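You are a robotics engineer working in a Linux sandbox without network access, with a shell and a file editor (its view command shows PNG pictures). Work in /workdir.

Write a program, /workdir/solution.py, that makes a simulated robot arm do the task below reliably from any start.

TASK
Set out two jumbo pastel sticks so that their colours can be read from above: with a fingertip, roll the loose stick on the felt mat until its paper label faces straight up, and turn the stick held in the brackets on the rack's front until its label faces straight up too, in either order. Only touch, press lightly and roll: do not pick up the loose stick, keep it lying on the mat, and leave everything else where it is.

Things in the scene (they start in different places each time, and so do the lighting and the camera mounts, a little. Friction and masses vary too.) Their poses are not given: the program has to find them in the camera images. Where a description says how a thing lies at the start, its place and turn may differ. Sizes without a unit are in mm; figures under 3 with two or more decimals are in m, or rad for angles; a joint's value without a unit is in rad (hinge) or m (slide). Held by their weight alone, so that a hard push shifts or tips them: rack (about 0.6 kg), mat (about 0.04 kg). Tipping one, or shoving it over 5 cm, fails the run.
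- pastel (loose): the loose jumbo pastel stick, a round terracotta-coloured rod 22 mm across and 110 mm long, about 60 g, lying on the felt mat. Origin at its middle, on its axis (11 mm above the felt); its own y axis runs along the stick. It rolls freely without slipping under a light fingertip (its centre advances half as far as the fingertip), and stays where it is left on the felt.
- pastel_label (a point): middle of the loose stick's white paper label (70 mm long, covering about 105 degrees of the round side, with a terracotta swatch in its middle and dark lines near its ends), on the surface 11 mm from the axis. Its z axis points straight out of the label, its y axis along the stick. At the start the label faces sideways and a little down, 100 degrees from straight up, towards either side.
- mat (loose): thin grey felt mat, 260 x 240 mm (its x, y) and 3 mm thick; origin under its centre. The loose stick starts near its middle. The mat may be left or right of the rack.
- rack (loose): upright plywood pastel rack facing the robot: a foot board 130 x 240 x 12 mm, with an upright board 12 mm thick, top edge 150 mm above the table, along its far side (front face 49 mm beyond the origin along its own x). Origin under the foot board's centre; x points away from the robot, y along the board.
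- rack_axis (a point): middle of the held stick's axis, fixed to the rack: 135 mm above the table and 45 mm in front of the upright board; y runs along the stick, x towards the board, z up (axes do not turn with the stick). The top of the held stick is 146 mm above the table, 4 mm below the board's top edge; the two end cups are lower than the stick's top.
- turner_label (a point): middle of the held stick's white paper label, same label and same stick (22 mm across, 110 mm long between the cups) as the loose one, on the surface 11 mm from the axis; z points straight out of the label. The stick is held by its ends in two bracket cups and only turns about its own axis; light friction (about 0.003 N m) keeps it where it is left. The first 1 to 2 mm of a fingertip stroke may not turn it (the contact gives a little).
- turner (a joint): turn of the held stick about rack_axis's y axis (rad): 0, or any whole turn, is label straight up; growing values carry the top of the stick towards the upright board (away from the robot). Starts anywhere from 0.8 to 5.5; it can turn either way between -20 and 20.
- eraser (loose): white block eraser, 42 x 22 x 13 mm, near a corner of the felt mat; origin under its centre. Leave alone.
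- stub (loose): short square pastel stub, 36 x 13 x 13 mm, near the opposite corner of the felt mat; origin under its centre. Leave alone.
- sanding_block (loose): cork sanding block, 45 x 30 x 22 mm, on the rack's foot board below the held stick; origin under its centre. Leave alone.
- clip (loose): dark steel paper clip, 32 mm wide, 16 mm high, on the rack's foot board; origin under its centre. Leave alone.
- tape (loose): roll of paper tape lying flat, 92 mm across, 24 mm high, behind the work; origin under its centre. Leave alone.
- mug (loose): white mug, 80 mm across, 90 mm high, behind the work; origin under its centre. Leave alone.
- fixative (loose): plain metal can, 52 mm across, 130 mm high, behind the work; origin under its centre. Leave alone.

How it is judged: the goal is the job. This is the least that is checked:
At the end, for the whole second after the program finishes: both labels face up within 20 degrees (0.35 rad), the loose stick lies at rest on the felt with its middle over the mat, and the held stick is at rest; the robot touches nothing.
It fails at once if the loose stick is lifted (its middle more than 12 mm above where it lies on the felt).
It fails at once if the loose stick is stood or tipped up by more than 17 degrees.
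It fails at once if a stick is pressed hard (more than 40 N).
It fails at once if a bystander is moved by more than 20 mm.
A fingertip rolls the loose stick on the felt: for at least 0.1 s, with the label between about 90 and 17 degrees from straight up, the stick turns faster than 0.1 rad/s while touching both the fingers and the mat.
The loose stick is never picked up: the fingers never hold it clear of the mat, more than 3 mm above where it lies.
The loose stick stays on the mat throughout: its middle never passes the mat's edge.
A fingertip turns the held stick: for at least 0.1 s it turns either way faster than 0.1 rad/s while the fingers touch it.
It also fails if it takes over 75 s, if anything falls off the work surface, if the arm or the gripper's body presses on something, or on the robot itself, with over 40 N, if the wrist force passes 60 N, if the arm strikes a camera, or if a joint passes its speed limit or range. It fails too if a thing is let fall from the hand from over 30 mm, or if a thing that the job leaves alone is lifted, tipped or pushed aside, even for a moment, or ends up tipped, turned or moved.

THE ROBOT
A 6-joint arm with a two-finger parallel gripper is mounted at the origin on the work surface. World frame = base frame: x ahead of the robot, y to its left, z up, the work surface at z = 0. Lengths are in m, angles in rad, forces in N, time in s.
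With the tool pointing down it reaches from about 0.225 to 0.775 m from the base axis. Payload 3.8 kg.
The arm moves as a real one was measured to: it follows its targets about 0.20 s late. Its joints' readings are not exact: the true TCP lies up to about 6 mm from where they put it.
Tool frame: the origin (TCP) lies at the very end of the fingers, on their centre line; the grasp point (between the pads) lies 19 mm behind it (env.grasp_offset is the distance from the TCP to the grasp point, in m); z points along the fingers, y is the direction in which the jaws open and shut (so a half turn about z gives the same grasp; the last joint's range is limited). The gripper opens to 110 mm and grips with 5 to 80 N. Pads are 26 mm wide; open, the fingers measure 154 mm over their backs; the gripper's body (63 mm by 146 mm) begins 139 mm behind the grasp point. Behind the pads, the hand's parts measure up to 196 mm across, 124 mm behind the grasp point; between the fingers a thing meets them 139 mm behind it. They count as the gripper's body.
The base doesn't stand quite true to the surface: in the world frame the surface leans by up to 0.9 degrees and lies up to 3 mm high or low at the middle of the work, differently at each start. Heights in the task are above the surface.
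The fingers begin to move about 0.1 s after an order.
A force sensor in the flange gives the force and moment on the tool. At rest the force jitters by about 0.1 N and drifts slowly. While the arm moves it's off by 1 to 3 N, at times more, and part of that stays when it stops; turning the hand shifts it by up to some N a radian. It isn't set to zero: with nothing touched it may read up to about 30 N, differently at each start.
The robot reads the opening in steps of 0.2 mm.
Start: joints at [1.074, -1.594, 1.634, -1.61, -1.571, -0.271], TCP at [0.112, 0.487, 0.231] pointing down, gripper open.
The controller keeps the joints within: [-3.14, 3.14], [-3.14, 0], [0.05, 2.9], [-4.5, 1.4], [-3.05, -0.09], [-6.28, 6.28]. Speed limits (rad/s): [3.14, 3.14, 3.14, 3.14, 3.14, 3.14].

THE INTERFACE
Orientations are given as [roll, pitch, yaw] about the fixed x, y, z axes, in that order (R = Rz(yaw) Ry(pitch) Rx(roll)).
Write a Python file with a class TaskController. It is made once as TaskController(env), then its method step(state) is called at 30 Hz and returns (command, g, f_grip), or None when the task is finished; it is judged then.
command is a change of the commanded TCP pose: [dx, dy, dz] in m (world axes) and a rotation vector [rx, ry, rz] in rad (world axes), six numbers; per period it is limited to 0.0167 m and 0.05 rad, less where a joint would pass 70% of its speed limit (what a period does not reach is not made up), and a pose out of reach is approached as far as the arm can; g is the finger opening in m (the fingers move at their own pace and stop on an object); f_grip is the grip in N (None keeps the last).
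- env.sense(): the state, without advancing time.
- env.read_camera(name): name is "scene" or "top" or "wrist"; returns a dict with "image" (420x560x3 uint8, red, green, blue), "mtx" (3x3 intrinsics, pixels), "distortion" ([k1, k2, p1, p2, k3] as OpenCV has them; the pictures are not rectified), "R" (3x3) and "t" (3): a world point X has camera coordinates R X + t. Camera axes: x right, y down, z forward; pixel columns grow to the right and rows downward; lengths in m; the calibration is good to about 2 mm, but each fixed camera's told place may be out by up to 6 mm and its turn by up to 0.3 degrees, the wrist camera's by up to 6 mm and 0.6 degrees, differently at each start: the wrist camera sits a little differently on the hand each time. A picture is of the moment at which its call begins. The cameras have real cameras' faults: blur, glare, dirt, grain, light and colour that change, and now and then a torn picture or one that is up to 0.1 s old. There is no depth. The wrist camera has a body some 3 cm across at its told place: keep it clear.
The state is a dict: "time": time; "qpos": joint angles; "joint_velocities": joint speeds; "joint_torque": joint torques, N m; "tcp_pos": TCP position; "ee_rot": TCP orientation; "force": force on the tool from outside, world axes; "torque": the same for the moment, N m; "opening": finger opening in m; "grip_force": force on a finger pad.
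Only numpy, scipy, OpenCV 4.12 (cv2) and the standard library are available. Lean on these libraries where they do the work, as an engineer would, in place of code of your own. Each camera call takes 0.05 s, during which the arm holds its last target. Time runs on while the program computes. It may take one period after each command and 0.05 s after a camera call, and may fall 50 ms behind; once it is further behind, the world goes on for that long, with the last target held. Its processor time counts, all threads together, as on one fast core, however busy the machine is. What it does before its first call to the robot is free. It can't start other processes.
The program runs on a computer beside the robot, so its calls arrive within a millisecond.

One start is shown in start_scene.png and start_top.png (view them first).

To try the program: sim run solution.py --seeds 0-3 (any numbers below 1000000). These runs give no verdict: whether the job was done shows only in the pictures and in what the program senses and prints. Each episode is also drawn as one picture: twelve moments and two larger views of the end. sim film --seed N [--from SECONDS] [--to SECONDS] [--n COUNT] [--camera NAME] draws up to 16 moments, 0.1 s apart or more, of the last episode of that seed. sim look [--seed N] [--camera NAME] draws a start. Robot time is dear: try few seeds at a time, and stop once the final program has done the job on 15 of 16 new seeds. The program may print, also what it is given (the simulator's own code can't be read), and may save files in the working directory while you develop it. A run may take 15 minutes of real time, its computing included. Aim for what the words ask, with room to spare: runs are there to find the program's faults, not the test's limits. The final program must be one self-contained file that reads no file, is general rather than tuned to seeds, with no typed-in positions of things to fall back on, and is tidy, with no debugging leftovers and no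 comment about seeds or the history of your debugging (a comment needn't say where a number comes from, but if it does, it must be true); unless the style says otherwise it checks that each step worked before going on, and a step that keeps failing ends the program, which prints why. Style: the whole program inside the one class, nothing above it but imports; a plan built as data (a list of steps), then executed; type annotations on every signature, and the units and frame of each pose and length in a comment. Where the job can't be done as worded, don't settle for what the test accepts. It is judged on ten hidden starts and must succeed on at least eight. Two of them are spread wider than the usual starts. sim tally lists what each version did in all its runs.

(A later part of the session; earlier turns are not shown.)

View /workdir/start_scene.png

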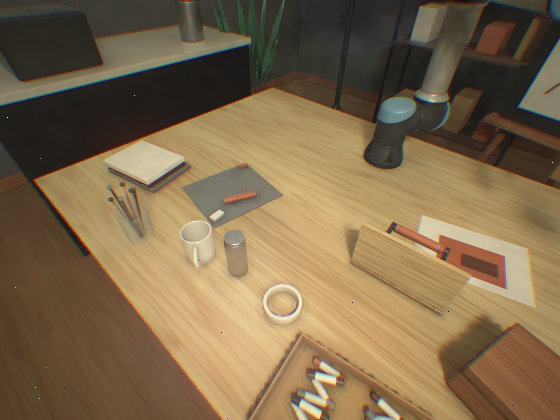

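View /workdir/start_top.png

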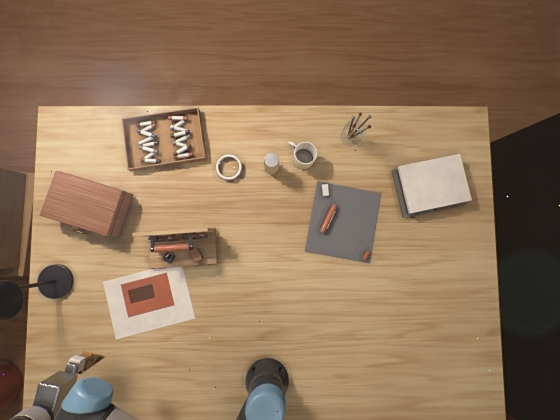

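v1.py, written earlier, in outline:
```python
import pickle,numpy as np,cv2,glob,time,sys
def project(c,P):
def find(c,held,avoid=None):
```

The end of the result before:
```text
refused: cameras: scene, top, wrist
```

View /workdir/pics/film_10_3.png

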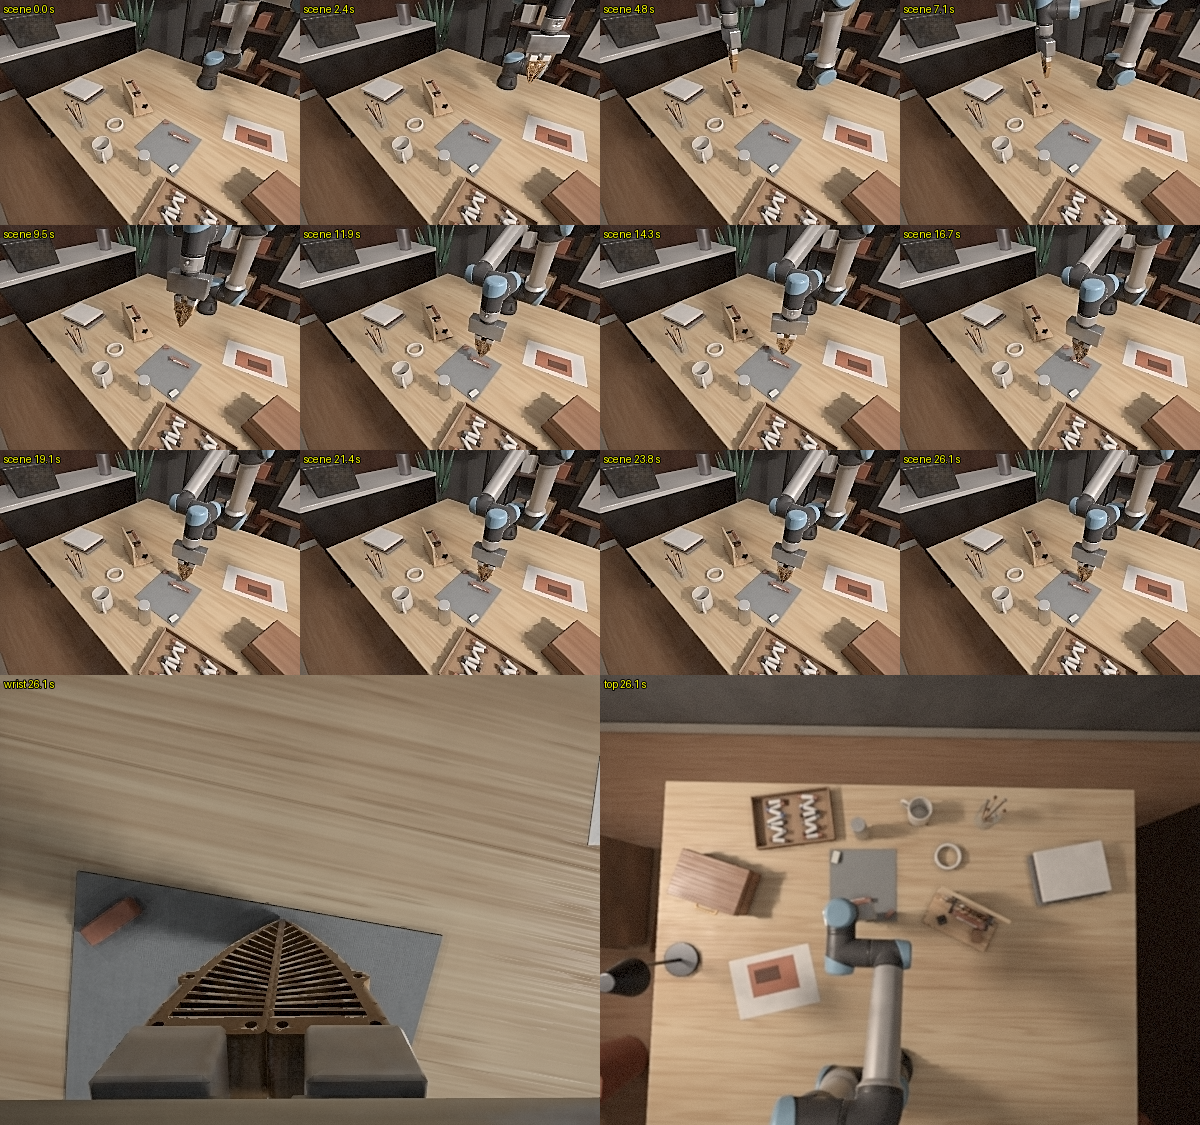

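```bash
cd /workdir; cat > fit.py <<'E'
import numpy as np,cv2,pickle,time
from scipy.optimize import least_squares
from scipy.special import expit
from v1 import project
np.set_printoptions(precision=4,suppress=True,linewidth=150)
def axes(y): return np.array([[np.cos(y),np.sin(y),0],[-np.sin(y),np.cos(y),0],[0,0,1]])
def redness(im):
    im=im.astype('f4');return (im[...,0]-im[...,1])/(im[...,0]+im[...,1]+10)
def render(q,o,d,g):
    A=axes(q[3]);o=A@(o-q[:3]*1e-3)*1e3;d=d@A.T
    n=np.hypot(d[:,0],d[:,2]);dx=d[:,0]/n;dz=d[:,2]/n
    m=o[2]*dx-o[0]*dz   # signed miss
    dep=np.sqrt(np.maximum(121-m*m,0))
    t=-(o[0]*dx+o[2]*dz)-dep
    u=np.abs(o[1]+t*d[:,1]/n)
    view=np.arctan2(-dx,-dz)
    soft=lambda x: expit(x/.35)
    body=soft(11-np.abs(m))*soft(g[0]-u)
    band=soft(g[2]-np.abs(u-g[1]))
    rel=(q[4]-view+np.pi)%(2*np.pi)-np.pi
    def arc(h,r=11.):
        lo=np.clip(rel-h,-np.pi/2,np.pi/2);hi=np.clip(rel+h,-np.pi/2,np.pi/2)
        f=lambda a: r*np.sin(a)+1.5*np.sign(a)*np.clip((np.abs(a)-1.3)/.27,0,1)
        return soft(m-f(lo))-soft(m-f(hi))
    label=arc(g[3],11.3)*soft(g[4]-u)-arc(g[5],11.4)*soft(g[6]-u)
    return np.stack([body*(1-band-label),body*(band+label),1-body],1)
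G=np.array([55,47,2,np.radians(52.5),35,.45,11])
def fit(c,p,yaw,geo=False):
    red=redness(c['image']);A=axes(yaw)
    a,u=np.meshgrid(np.arange(-35,36),np.arange(-85,86),indexing='ij');best=(-9,)
    T=np.zeros((35,125),'f4');T[6:29,7:118]=1
    for dy in np.radians(np.arange(-12,13,2)):
        A=axes(yaw+dy);P=p+(a[...,None]*A[0]+u[...,None]*A[1])*1e-3
        s=cv2.matchTemplate(cv2.remap(red,project(c,P),None,cv2.INTER_LINEAR),T,cv2.TM_CCOEFF)
        i,j=np.unravel_index(s.argmax(),s.shape)
        if s[i,j]>best[0]: best=(s[i,j],P[i+17,j+62],yaw+dy)
    _,p,yaw=best;A=axes(yaw)
    cor=project(c,p+np.array([[i*.017,j*.060,0] for i,j in((-1,-1),(-1,1),(1,1),(1,-1))])@A)
    mask=cv2.fillConvexPoly(np.zeros(red.shape,'u1'),cor.round().astype('i4'),1)
    v,u=np.nonzero(mask);y=red[v,u]
    d=cv2.undistortPoints(np.c_[u,v].astype('f8')[:,None],c['mtx'],np.array(c['distortion']))[:,0]
    d=np.c_[d,np.ones(len(d))]@c['R'];o=-c['R'].T@c['t']
    def res(q):
        B=render(q,o,d,q[5:] if len(q)>5 else G);k=np.linalg.solve(B.T@B,B.T@y);res.k=k;return B@k-y
    q=np.r_[p*1e3,yaw,0]
    for _ in range(2):
        th=np.radians(np.arange(-180,180,10));q[4]=th[np.argmin([np.sum(res(np.r_[q[:4],t])**2) for t in th])]
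        q=least_squares(res,q,x_scale=[1,1,3,.02,.1],loss='soft_l1',f_scale=.04,max_nfev=15,ftol=1e-4).x
    if geo:
        g=least_squares(lambda g:res(np.r_[g[:5],55,g[5:]]),np.r_[q,G[1:]],x_scale='jac',loss='soft_l1',f_scale=.04,max_nfev=20).x;print('   geo',g[2],np.degrees(g[4]),g[5:])
    r=res(q);vis=np.zeros((2,)+red.shape,'f4');vis[0,v,u]=y;vis[1,v,u]=y+r
    u0,v0=int(u.mean()),int(v.mean())
    return q,1-r.var()/y.var(),res.k,np.hstack(vis[:,v0-32:v0+32,u0-100:u0+100])
if __name__=='__main__':
  V=[]
  for n in ('a_9090','a_6990'):
    log,pics=pickle.load(open(f'd/{n}.pkl','rb'));_,l,h=pics[1]
    P={p[0]:p[1] for p in pics}
    for k in ('h0','h2','l0','l2','l3'):
        o=h if k[0]=='h' else l;t=time.time()
        q,r2,kk,vis=fit(P[k],np.array([o[1],o[2],.135 if k[0]=='h' else .014]),o[3],True);V.append(vis)
        print(k,q[:3],np.degrees(q[3:]),r2,kk,time.time()-t)
  cv2.imwrite('m.png',cv2.resize(np.clip(np.vstack(V)*600+30,0,255),None,fx=2.5,fy=2.5))
E
OMP_NUM_THREADS=1 python3 fit.py
```

View /workdir/m.png

```text
   geo 111.39165111679159 66.29380688276474 [47.0973  2.0347  0.3913 45.1171  0.0022  8.4723]
h0 [661.5081 170.6224 110.6516] [-8.691 98.697] 0.6207320833292567 [0.2024 0.0826 0.0581] 1.6182751655578613
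   geo 124.35702830872339 6.416988854129071 [49.7634  2.987   0.6673 42.6634 -0.0029 21.3485]
h2 [670.228  167.5225 129.1901] [ -8.6089 -37.8584] 0.45164581794639247 [0.1179 0.2119 0.061 ] 1.7503914833068848
   geo 13.584174655364302 89.47239023226564 [47.0725  2.0631  0.797  35.4074  0.2175 11.3145]
l0 [ 635.2484 -267.8182   13.9389] [ 5.2825 96.5839] 0.9834000706298459 [ 0.2007 -0.0119 -0.0084] 1.39687180519104
   geo 13.701831254373767 82.00136422908113 [47.036   2.0313  0.671  35.3201  0.1385 11.9242]
l2 [ 635.0691 -268.3689   13.8711] [ 5.253  96.1325] 0.9886006482073469 [ 0.2006 -0.0137 -0.0065] 1.3753652572631836
   geo 13.319604106410686 130.60428476946078 [47.1043  2.0828  1.5428 35.714   1.1708 11.8611]
l3 [ 644.5505 -263.4228   13.7152] [ 5.2118 94.4448] 0.9808319730822013 [ 0.1971 -0.0207 -0.0116] 1.1699228286743164
   geo 115.33051437602067 -92.69793243827999 [   44.9589     0.2838     0.7516    32.7523   -26.4069 -1534.8573]
h0 [ 511.3594 -231.0528  110.0477] [ -25.6217 -101.2939] 0.7376876040656226 [0.2203 0.0936 0.0727] 1.3975212574005127
   geo 115.37899164861253 -65.81815594882059 [ 44.6708   0.8556   0.345   32.8186  -1.1425 -81.3149]
h2 [ 515.7168 -233.5208  109.8058] [ -25.7347 -100.5009] 0.697408157167976 [0.2192 0.0604 0.0776] 1.6057071685791016
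   geo -5.1629255644819905 94.93581519531041 [45.8534  0.8728  0.7669 33.8999  0.1398 17.8277]
l0 [563.7098 131.8441  -7.2612] [  9.7797 103.8346] 0.8908536894548177 [ 0.2194  0.0545 -0.0017] 1.3727779388427734
   geo 17.06883992954497 79.2102053322645 [47.1547  1.9398  0.6481 35.4281  0.1262 11.7975]
l2 [568.0848 136.4184  17.6632] [ 9.6251 94.3752] 0.9859655567533125 [ 0.2194 -0.0011 -0.0083] 1.5096430778503418
   geo -5.5822212350785385 112.27607475649135 [45.8752  2.1677  0.947  30.8965  0.8952 11.583 ]
l3 [573.7878 132.1243  -6.0929] [  9.8001 113.6954] 0.9331211617828069 [ 0.221   0.1198 -0.0015] 1.4087810516357422
[ WARN:0@15.728] global loadsave.cpp:1063 imwrite_ Unsupported depth image for selected encoder is fallbacked to CV_8U.
```

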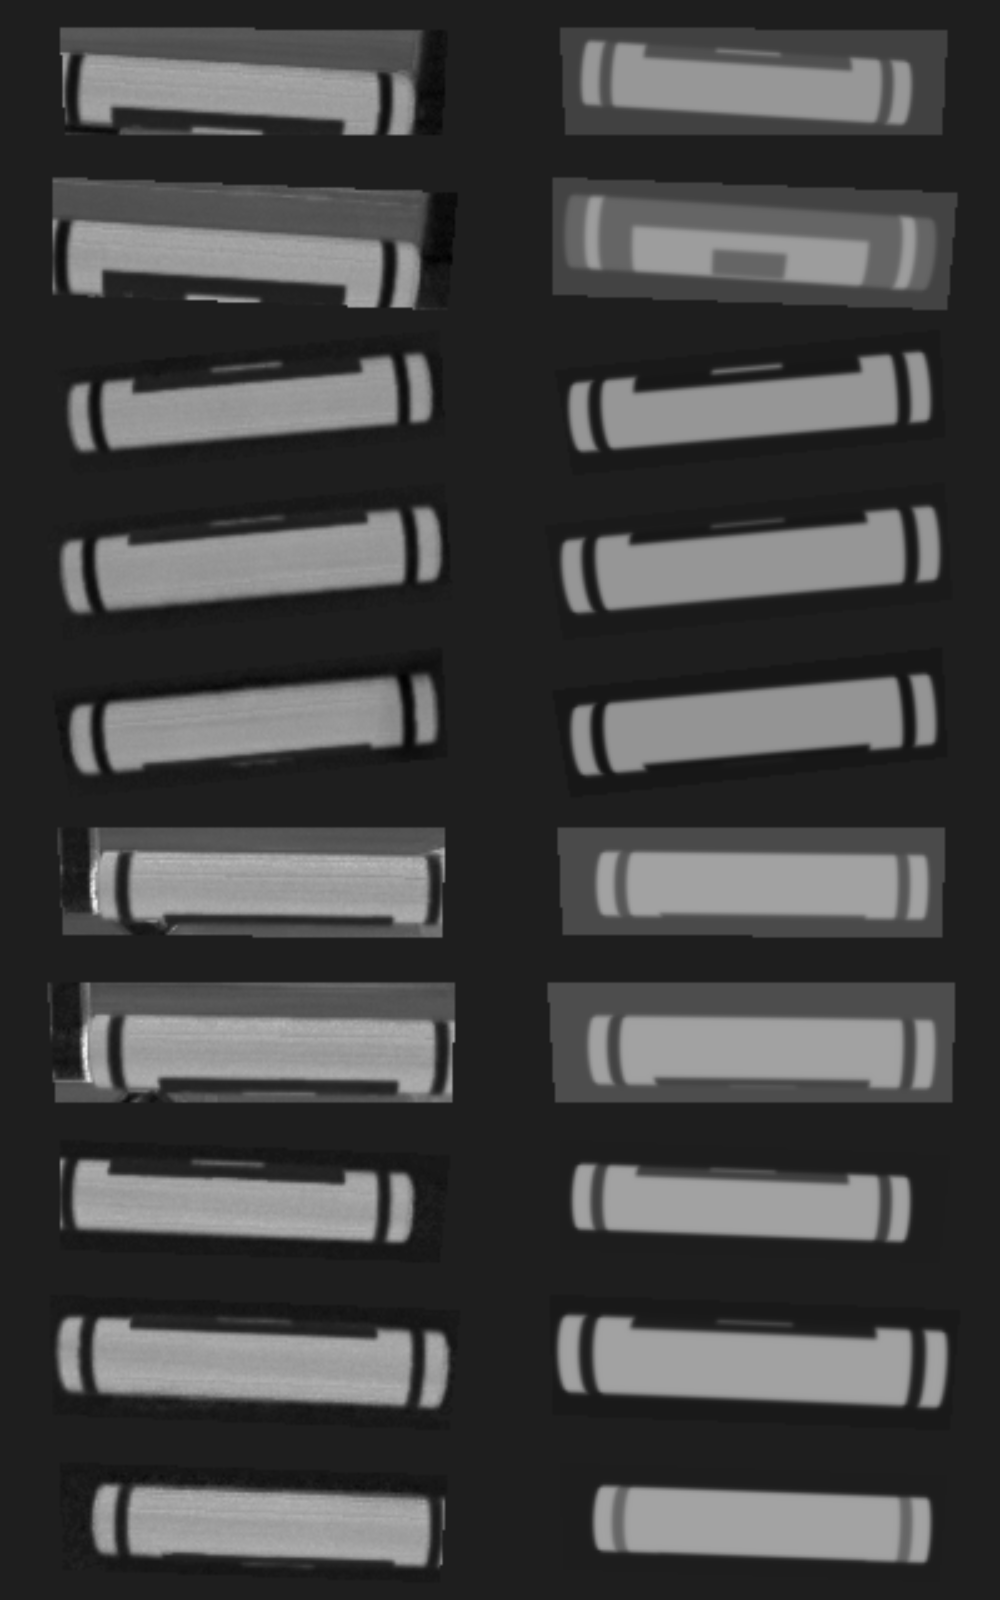

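```bash
cd /workdir; mkdir -p tops; for s in $(seq 100 159); do f=$(sim look --seed $s --camera top | awk '{print $2}'); mv $f tops/$s.png; done; ls tops | wc -l
cat > srch.py <<'E'
import numpy as np,cv2,pickle,time,glob
from v1 import project
from fit import axes,redness
def paint(cell,size,rects):
    a,u=np.meshgrid(*[np.arange(-n,n+1)*cell for n in (int(size[0]/cell),int(size[1]/cell))],indexing='ij');u=abs(u)
    T=np.zeros(a.shape+(2,),'f4')
    for a0,a1,u0,u1,r,l in rects:
        w=(np.clip(np.minimum(a-a0,a1-a)/cell+.5,0,1)*np.clip(np.minimum(u-u0,u1-u)/cell+.5,0,1))[...,None];T=T*(1-w)+w*np.array([r,l])
    return T.astype('f4')
def feats(im):
    im=cv2.medianBlur(im,1).astype('f4')
    return np.dstack([np.clip(redness(im),-.05,.35),.2*np.log(im[...,0]+20)])
def search(c,p,reach,cell,yaws,T,n=3):
    F=feats(c['image']);out=[]
    h=np.array(T.shape[:2])//2
    a,u=np.meshgrid(*[np.arange(-k,k+1)*cell*1e-3 for k in h+int(reach/cell)],indexing='ij')
    for yaw in yaws:
        A=axes(yaw);P=p+a[...,None]*A[0]+u[...,None]*A[1]
        W=cv2.remap(F,project(c,P),None,cv2.INTER_LINEAR,borderMode=cv2.BORDER_REPLICATE)
        s=sum(cv2.matchTemplate(W[...,k],T[...,k],cv2.TM_CCOEFF_NORMED)*w for k,w in enumerate(search.w) if w)
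        P=P[h[0]:-h[0],h[1]:-h[1]]
        pk=(s==cv2.dilate(s,np.ones((9,9))))&(s>.25)&(np.hypot(P[...,0],P[...,1])<.8)&(P[...,0]>.22)
        out+=[(v,*q,yaw) for v,q in zip(s[pk],P[pk])]
    out=np.array(sorted(out,reverse=True));res=[]
    while len(out) and len(res)<n:
        res.append(out[0]);out=out[np.linalg.norm(out[:,1:3]-out[0,1:3],axis=1)>.06]
    return np.array(res)
HELD=paint(3,(36,78),[(-11,11,-56,56,1,-.3),(-11,11,-35,35,.7,-.2),(-9,45,56,67,-.6,-1),(22,45,-56,56,0,-.5)])
if __name__=='__main__':
  import v1
  c=pickle.load(open('d/s_1.pkl','rb'))['top'];V=[]
  for f in sorted(glob.glob('tops/*.png')):
    c['image']=cv2.imread(f)[...,::-1].copy();t=time.time()
    search.w=(.5,.5);h=search(c,np.array([.5,0,.135]),520,3,np.radians(np.arange(-60,61,6)),HELD)
    search.w=(1,0);l=search(c,np.array([.5,0,.014]),520,3,np.radians(np.arange(-90,90,7.5)),paint(3,(30,69),[(-10,10,-55,55,1,0)]))
    print(f,h[:2,0].round(2),h[0,[1,2,4]].round(2),l[:2,0].round(2),l[0,[1,2,4]].round(2),round(time.time()-t,1))
    r=[]
    for o in (h[0],l[0]):
        u,v=project(c,o[1:4]).astype(int);r.append(cv2.getRectSubPix(c['image'][...,::-1].copy(),(64,64),(float(u),float(v))))
    V.append(np.hstack(r))
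  cv2.imwrite('m.png',cv2.resize(np.vstack([np.hstack(V[i:i+6]) for i in range(0,60,6)]),None,fx=2,fy=2,interpolation=cv2.INTER_CUBIC))
E
python3 srch.py
```

View /workdir/m.png

```text
60
tops/100.png [0.49 0.47] [0.64 0.26 0.31] [0.9  0.66] [ 0.57 -0.29  0.  ] 2.1
tops/101.png [0.54 0.49] [ 0.57 -0.38  0.  ] [0.89 0.74] [0.51 0.11 1.31] 1.9
tops/102.png [0.68 0.48] [0.54 0.25 0.21] [0.92 0.81] [ 0.48 -0.2   0.39] 1.9
tops/103.png [0.48 0.45] [ 0.62 -0.27 -0.21] [0.77 0.75] [0.46 0.28 0.  ] 1.7
tops/104.png [0.65 0.44] [ 0.57  0.14 -0.21] [0.89 0.84] [ 0.57 -0.19  0.79] 1.8
tops/105.png [0.61 0.46] [ 0.59 -0.34 -0.21] [0.89 0.74] [ 0.43  0.08 -1.57] 1.8
tops/106.png [0.44 0.4 ] [ 0.66 -0.26  0.21] [0.91 0.74] [ 0.48  0.16 -1.44] 1.8
tops/107.png [0.64 0.52] [0.53 0.19 0.1 ] [0.9  0.79] [ 0.45 -0.17 -0.13] 1.8
tops/108.png [0.73 0.44] [ 0.59  0.13 -0.31] [0.9  0.88] [ 0.52 -0.37  0.92] 2.0
tops/109.png [0.5  0.45] [ 0.22 -0.35 -0.1 ] [0.9  0.82] [0.49 0.26 0.79] 2.1
tops/110.png [0.45 0.44] [0.28 0.33 0.21] [0.88 0.82] [0.43 0.12 1.18] 1.9
tops/111.png [0.48 0.46] [0.28 0.34 0.21] [0.91 0.74] [ 0.55 -0.24  1.18] 2.2
tops/112.png [0.53 0.49] [ 0.61  0.18 -0.1 ] [0.91 0.64] [ 0.57 -0.16  0.39] 2.3
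tops/113.png [0.55 0.47] [ 0.52  0.2  -0.52] [0.89 0.8 ] [ 0.56 -0.26  1.31] 2.2
tops/114.png [0.44 0.42] [ 0.58 -0.2  -0.1 ] [0.88 0.78] [ 0.45  0.22 -1.44] 2.2
tops/115.png [0.63 0.42] [ 0.69 -0.18  0.31] [0.91 0.82] [ 0.45  0.2  -1.57] 2.3
tops/116.png [0.72 0.45] [ 0.48 -0.27 -0.21] [0.93 0.8 ] [ 0.55  0.23 -0.65] 2.1
tops/117.png [0.57 0.48] [ 0.6   0.13 -0.21] [0.86 0.74] [ 0.64 -0.23  1.05] 2.3
tops/118.png [0.62 0.47] [ 0.55 -0.22 -0.42] [0.88 0.81] [0.65 0.17 1.31] 2.4
tops/119.png [0.6  0.46] [ 0.7   0.07 -0.73] [0.91 0.78] [ 0.54 -0.23  0.92] 2.4
tops/120.png [0.67 0.41] [ 0.62  0.33 -0.21] [0.91 0.83] [ 0.65 -0.09  0.79] 2.4
tops/121.png [0.65 0.48] [0.5  0.18 0.1 ] [0.9  0.82] [ 0.5  -0.21 -1.44] 2.2
tops/122.png [0.66 0.43] [0.51 0.25 0.21] [0.9  0.83] [ 0.55 -0.17  1.18] 2.2
tops/123.png [0.54 0.42] [ 0.48 -0.24 -0.21] [0.89 0.7 ] [0.51 0.16 1.18] 2.0
tops/124.png [0.59 0.42] [ 0.54 -0.16  0.31] [0.9  0.78] [ 0.57  0.12 -1.31] 2.3
tops/125.png [0.64 0.44] [ 0.59 -0.27  0.  ] [0.91 0.71] [ 0.56  0.22 -0.79] 2.3
tops/126.png [0.63 0.48] [ 0.53  0.21 -0.1 ] [0.92 0.77] [ 0.58 -0.18  0.92] 2.3
tops/127.png [0.53 0.45] [0.61 0.24 0.21] [0.91 0.74] [ 0.59 -0.22 -0.26] 2.5
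tops/128.png [0.63 0.52] [ 0.52 -0.18  0.31] [0.87 0.84] [ 0.66  0.23 -1.44] 2.2
tops/129.png [0.46 0.44] [0.27 0.31 0.21] [0.9  0.77] [ 0.6  -0.3   0.92] 2.1
tops/130.png [0.49 0.48] [ 0.55 -0.31 -0.42] [0.88 0.72] [0.62 0.08 0.92] 2.3
tops/131.png [0.49 0.45] [0.69 0.15 0.  ] [0.9  0.74] [ 0.63 -0.26  0.79] 2.1
tops/132.png [0.44 0.44] [ 0.49 -0.52  0.  ] [0.91 0.74] [ 0.65 -0.26  0.79] 2.3
tops/133.png [0.69 0.47] [0.49 0.13 0.21] [0.91 0.84] [ 0.5  -0.11  1.05] 2.3
tops/134.png [0.69 0.46] [ 0.62 -0.31 -0.21] [0.9  0.78] [ 0.46  0.25 -1.05] 2.3
tops/135.png [0.41 0.41] [ 0.42 -0.31  0.21] [0.89 0.75] [ 0.6  -0.36  0.39] 2.2
tops/136.png [0.63 0.48] [ 0.63  0.13 -0.52] [0.89 0.84] [ 0.64 -0.26 -1.18] 2.1
tops/137.png [0.42 0.42] [0.3  0.32 0.21] [0.91 0.74] [ 0.49 -0.19  1.18] 2.1
tops/138.png [0.68 0.47] [ 0.63 -0.1   0.42] [0.9  0.87] [0.56 0.29 0.13] 2.2
tops/139.png [0.67 0.46] [0.58 0.31 0.31] [0.91 0.74] [ 0.68 -0.22 -0.39] 2.2
tops/140.png [0.45 0.43] [ 0.5  -0.42  0.1 ] [0.79 0.73] [0.48 0.22 0.  ] 2.2
tops/141.png [0.49 0.45] [0.28 0.33 0.21] [0.89 0.75] [0.63 0.03 1.31] 2.0
tops/142.png [0.56 0.46] [ 0.65 -0.29  0.  ] [0.92 0.71] [ 0.55  0.19 -0.13] 2.3
tops/143.png [0.57 0.46] [ 0.48  0.16 -0.42] [0.88 0.85] [ 0.65 -0.31 -0.52] 2.2
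tops/144.png [0.59 0.44] [ 0.58 -0.24  0.1 ] [0.89 0.76] [0.57 0.2  0.13] 1.9
tops/145.png [0.64 0.45] [ 0.46 -0.29 -0.31] [0.92 0.83] [ 0.54  0.26 -0.65] 2.3
tops/146.png [0.56 0.44] [0.51 0.18 0.31] [0.9  0.72] [ 0.57 -0.19  1.44] 2.1
tops/147.png [0.51 0.49] [0.46 0.22 0.  ] [0.91 0.75] [0.46 0.24 0.  ] 2.1
tops/148.png [0.44 0.44] [ 0.72 -0.25 -0.31] [0.81 0.69] [ 0.52  0.15 -0.92] 2.2
tops/149.png [0.48 0.42] [0.54 0.32 0.1 ] [0.9  0.65] [ 0.42 -0.29 -1.44] 2.2
tops/150.png [0.67 0.51] [ 0.52  0.22 -0.1 ] [0.92 0.8 ] [ 0.64 -0.34  0.65] 2.2
tops/151.png [0.67 0.42] [ 0.46 -0.23 -0.1 ] [0.89 0.87] [ 0.44  0.1  -0.52] 2.4
tops/152.png [0.62 0.47] [ 0.66 -0.2  -0.31] [0.9  0.76] [ 0.57  0.31 -0.13] 2.1
tops/153.png [0.46 0.45] [0.29 0.35 0.21] [0.91 0.77] [ 0.52 -0.17  1.18] 2.1
tops/154.png [0.55 0.48] [ 0.64 -0.17  0.31] [0.89 0.73] [ 0.42  0.24 -0.92] 2.3
tops/155.png [0.68 0.47] [ 0.6   0.22 -0.31] [0.9  0.83] [ 0.51 -0.11  0.  ] 2.0
tops/156.png [0.66 0.43] [ 0.45 -0.37 -0.31] [0.93 0.74] [0.56 0.09 0.52] 2.0
tops/157.png [0.74 0.48] [ 0.48 -0.17 -0.1 ] [0.92 0.87] [0.48 0.17 1.31] 2.3
tops/158.png [0.64 0.44] [ 0.58  0.2  -0.42] [0.91 0.77] [ 0.55 -0.2   0.79] 2.1
tops/159.png [0.51 0.47] [ 0.67 -0.15 -0.31] [0.91 0.69] [ 0.43  0.18 -0.65] 2.0
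```

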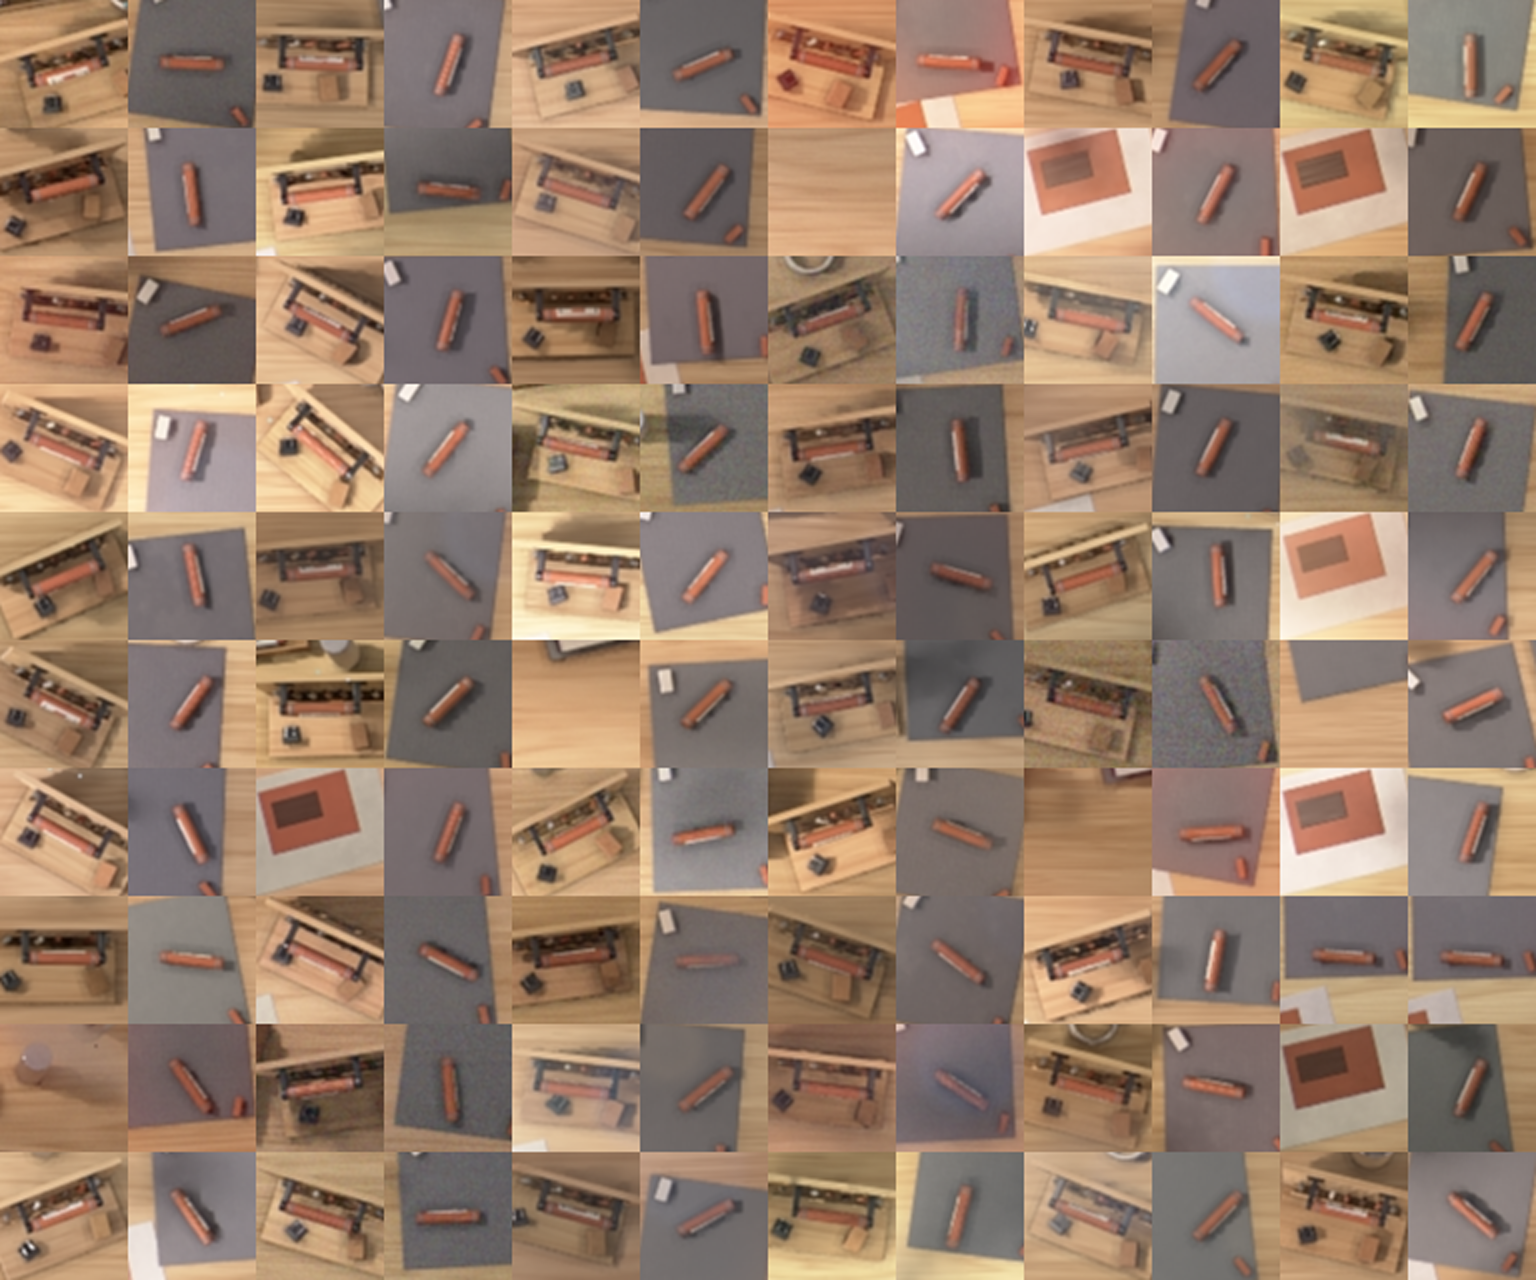

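```bash
cd /workdir; cat > s2.py <<'E'
from srch import *
c=pickle.load(open('d/s_1.pkl','rb'))['top'];S=[]
bad=[109,110,111,129,132,135,137,140,141,147,148,153]
for s in range(100,160):
    if s in bad: continue
    c['image']=cv2.imread(f'tops/{s}.png')[...,::-1].copy()
    search.w=(.5,.5);h=search(c,np.array([.5,0,.135]),520,3,np.radians(np.arange(-48,49,4)),HELD)[0]
    a,u=np.meshgrid(np.arange(100,-101,-1),np.arange(150,-151,-1),indexing='ij');A=axes(h[4])
    S.append(cv2.remap(np.dstack([feats(c['image']),c['image']]),project(c,h[1:4]+(a[...,None]*A[0]+u[...,None]*A[1])*1e-3),None,1))
m=np.mean(S,0)
g=lambda x:np.dstack([cv2.normalize(x,None,0,255,32)]*3)
cv2.imwrite('m.png',cv2.resize(np.vstack([np.hstack([m[...,:1:-1],g(m[...,0])]),np.hstack([g(m[...,1]),g(np.std(np.array(S)[...,1]-np.array(S)[...,1].mean((1,2),keepdims=True),0))])]).astype('u1'),None,fx=2,fy=2))
print(m[::6,150,:2].T, m[100,150::5,:2].T,m[80,150::5,:2].T)
E
python3 s2.py
```

View /workdir/m.png

```text
[[0.1094 0.1088 0.1108 0.1126 0.1133 0.1156 0.1164 0.1036 0.0982 0.1104 0.1417 0.1589 0.1562 0.143  0.1291 0.1659 0.2216 0.233  0.19   0.1197 0.1156
  0.1138 0.1133 0.1147 0.1163 0.1184 0.1157 0.1164 0.1123 0.1085 0.1039 0.1014 0.0995 0.0994]
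 [1.0463 1.0446 1.0387 1.0351 1.0316 1.027  1.0274 1.0534 1.0676 1.0356 0.9673 0.9341 0.9296 0.962  1.0098 1.0189 1.0322 1.0394 1.0356 1.0534 1.053
  1.0552 1.053  1.0509 1.0527 1.0524 1.0565 1.0525 1.0516 1.0535 1.0603 1.0653 1.0688 1.0716]] [[0.2335 0.2357 0.2383 0.2392 0.2383 0.237  0.2356 0.2348 0.2207 0.1704 0.1624 0.1722 0.1203 0.1029 0.1046 0.1155 0.1173 0.1166 0.1167 0.1152 0.114
  0.1125 0.1105 0.1095 0.1093 0.1068 0.1096 0.1114 0.108  0.1045 0.1034]
 [1.04   1.039  1.0371 1.0358 1.0357 1.0349 1.0347 1.034  1.0291 1.0258 1.0187 0.983  0.9267 0.911  0.989  1.0192 1.0209 1.0163 1.014  1.0155 1.0179
  1.0218 1.0272 1.0318 1.0356 1.0374 1.0252 1.0131 1.016  1.0258 1.0309]] [[0.136  0.1376 0.1365 0.1273 0.1257 0.122  0.1239 0.1315 0.1378 0.1346 0.1307 0.1069 0.0762 0.0807 0.0998 0.118  0.1185 0.1155 0.1151 0.1125 0.1119
  0.1134 0.1117 0.1102 0.1089 0.1082 0.1087 0.1086 0.1074 0.1058 0.1044]
 [0.9808 0.9812 0.9841 0.9887 0.9853 0.9842 0.9856 0.9885 0.9895 0.9894 0.9851 0.9679 0.9199 0.9168 0.9858 1.0023 1.0037 1.     0.9982 1.0018 1.0043
  1.0032 1.0078 1.0128 1.0176 1.018  1.0122 1.007  1.0115 1.0187 1.0233]]
```

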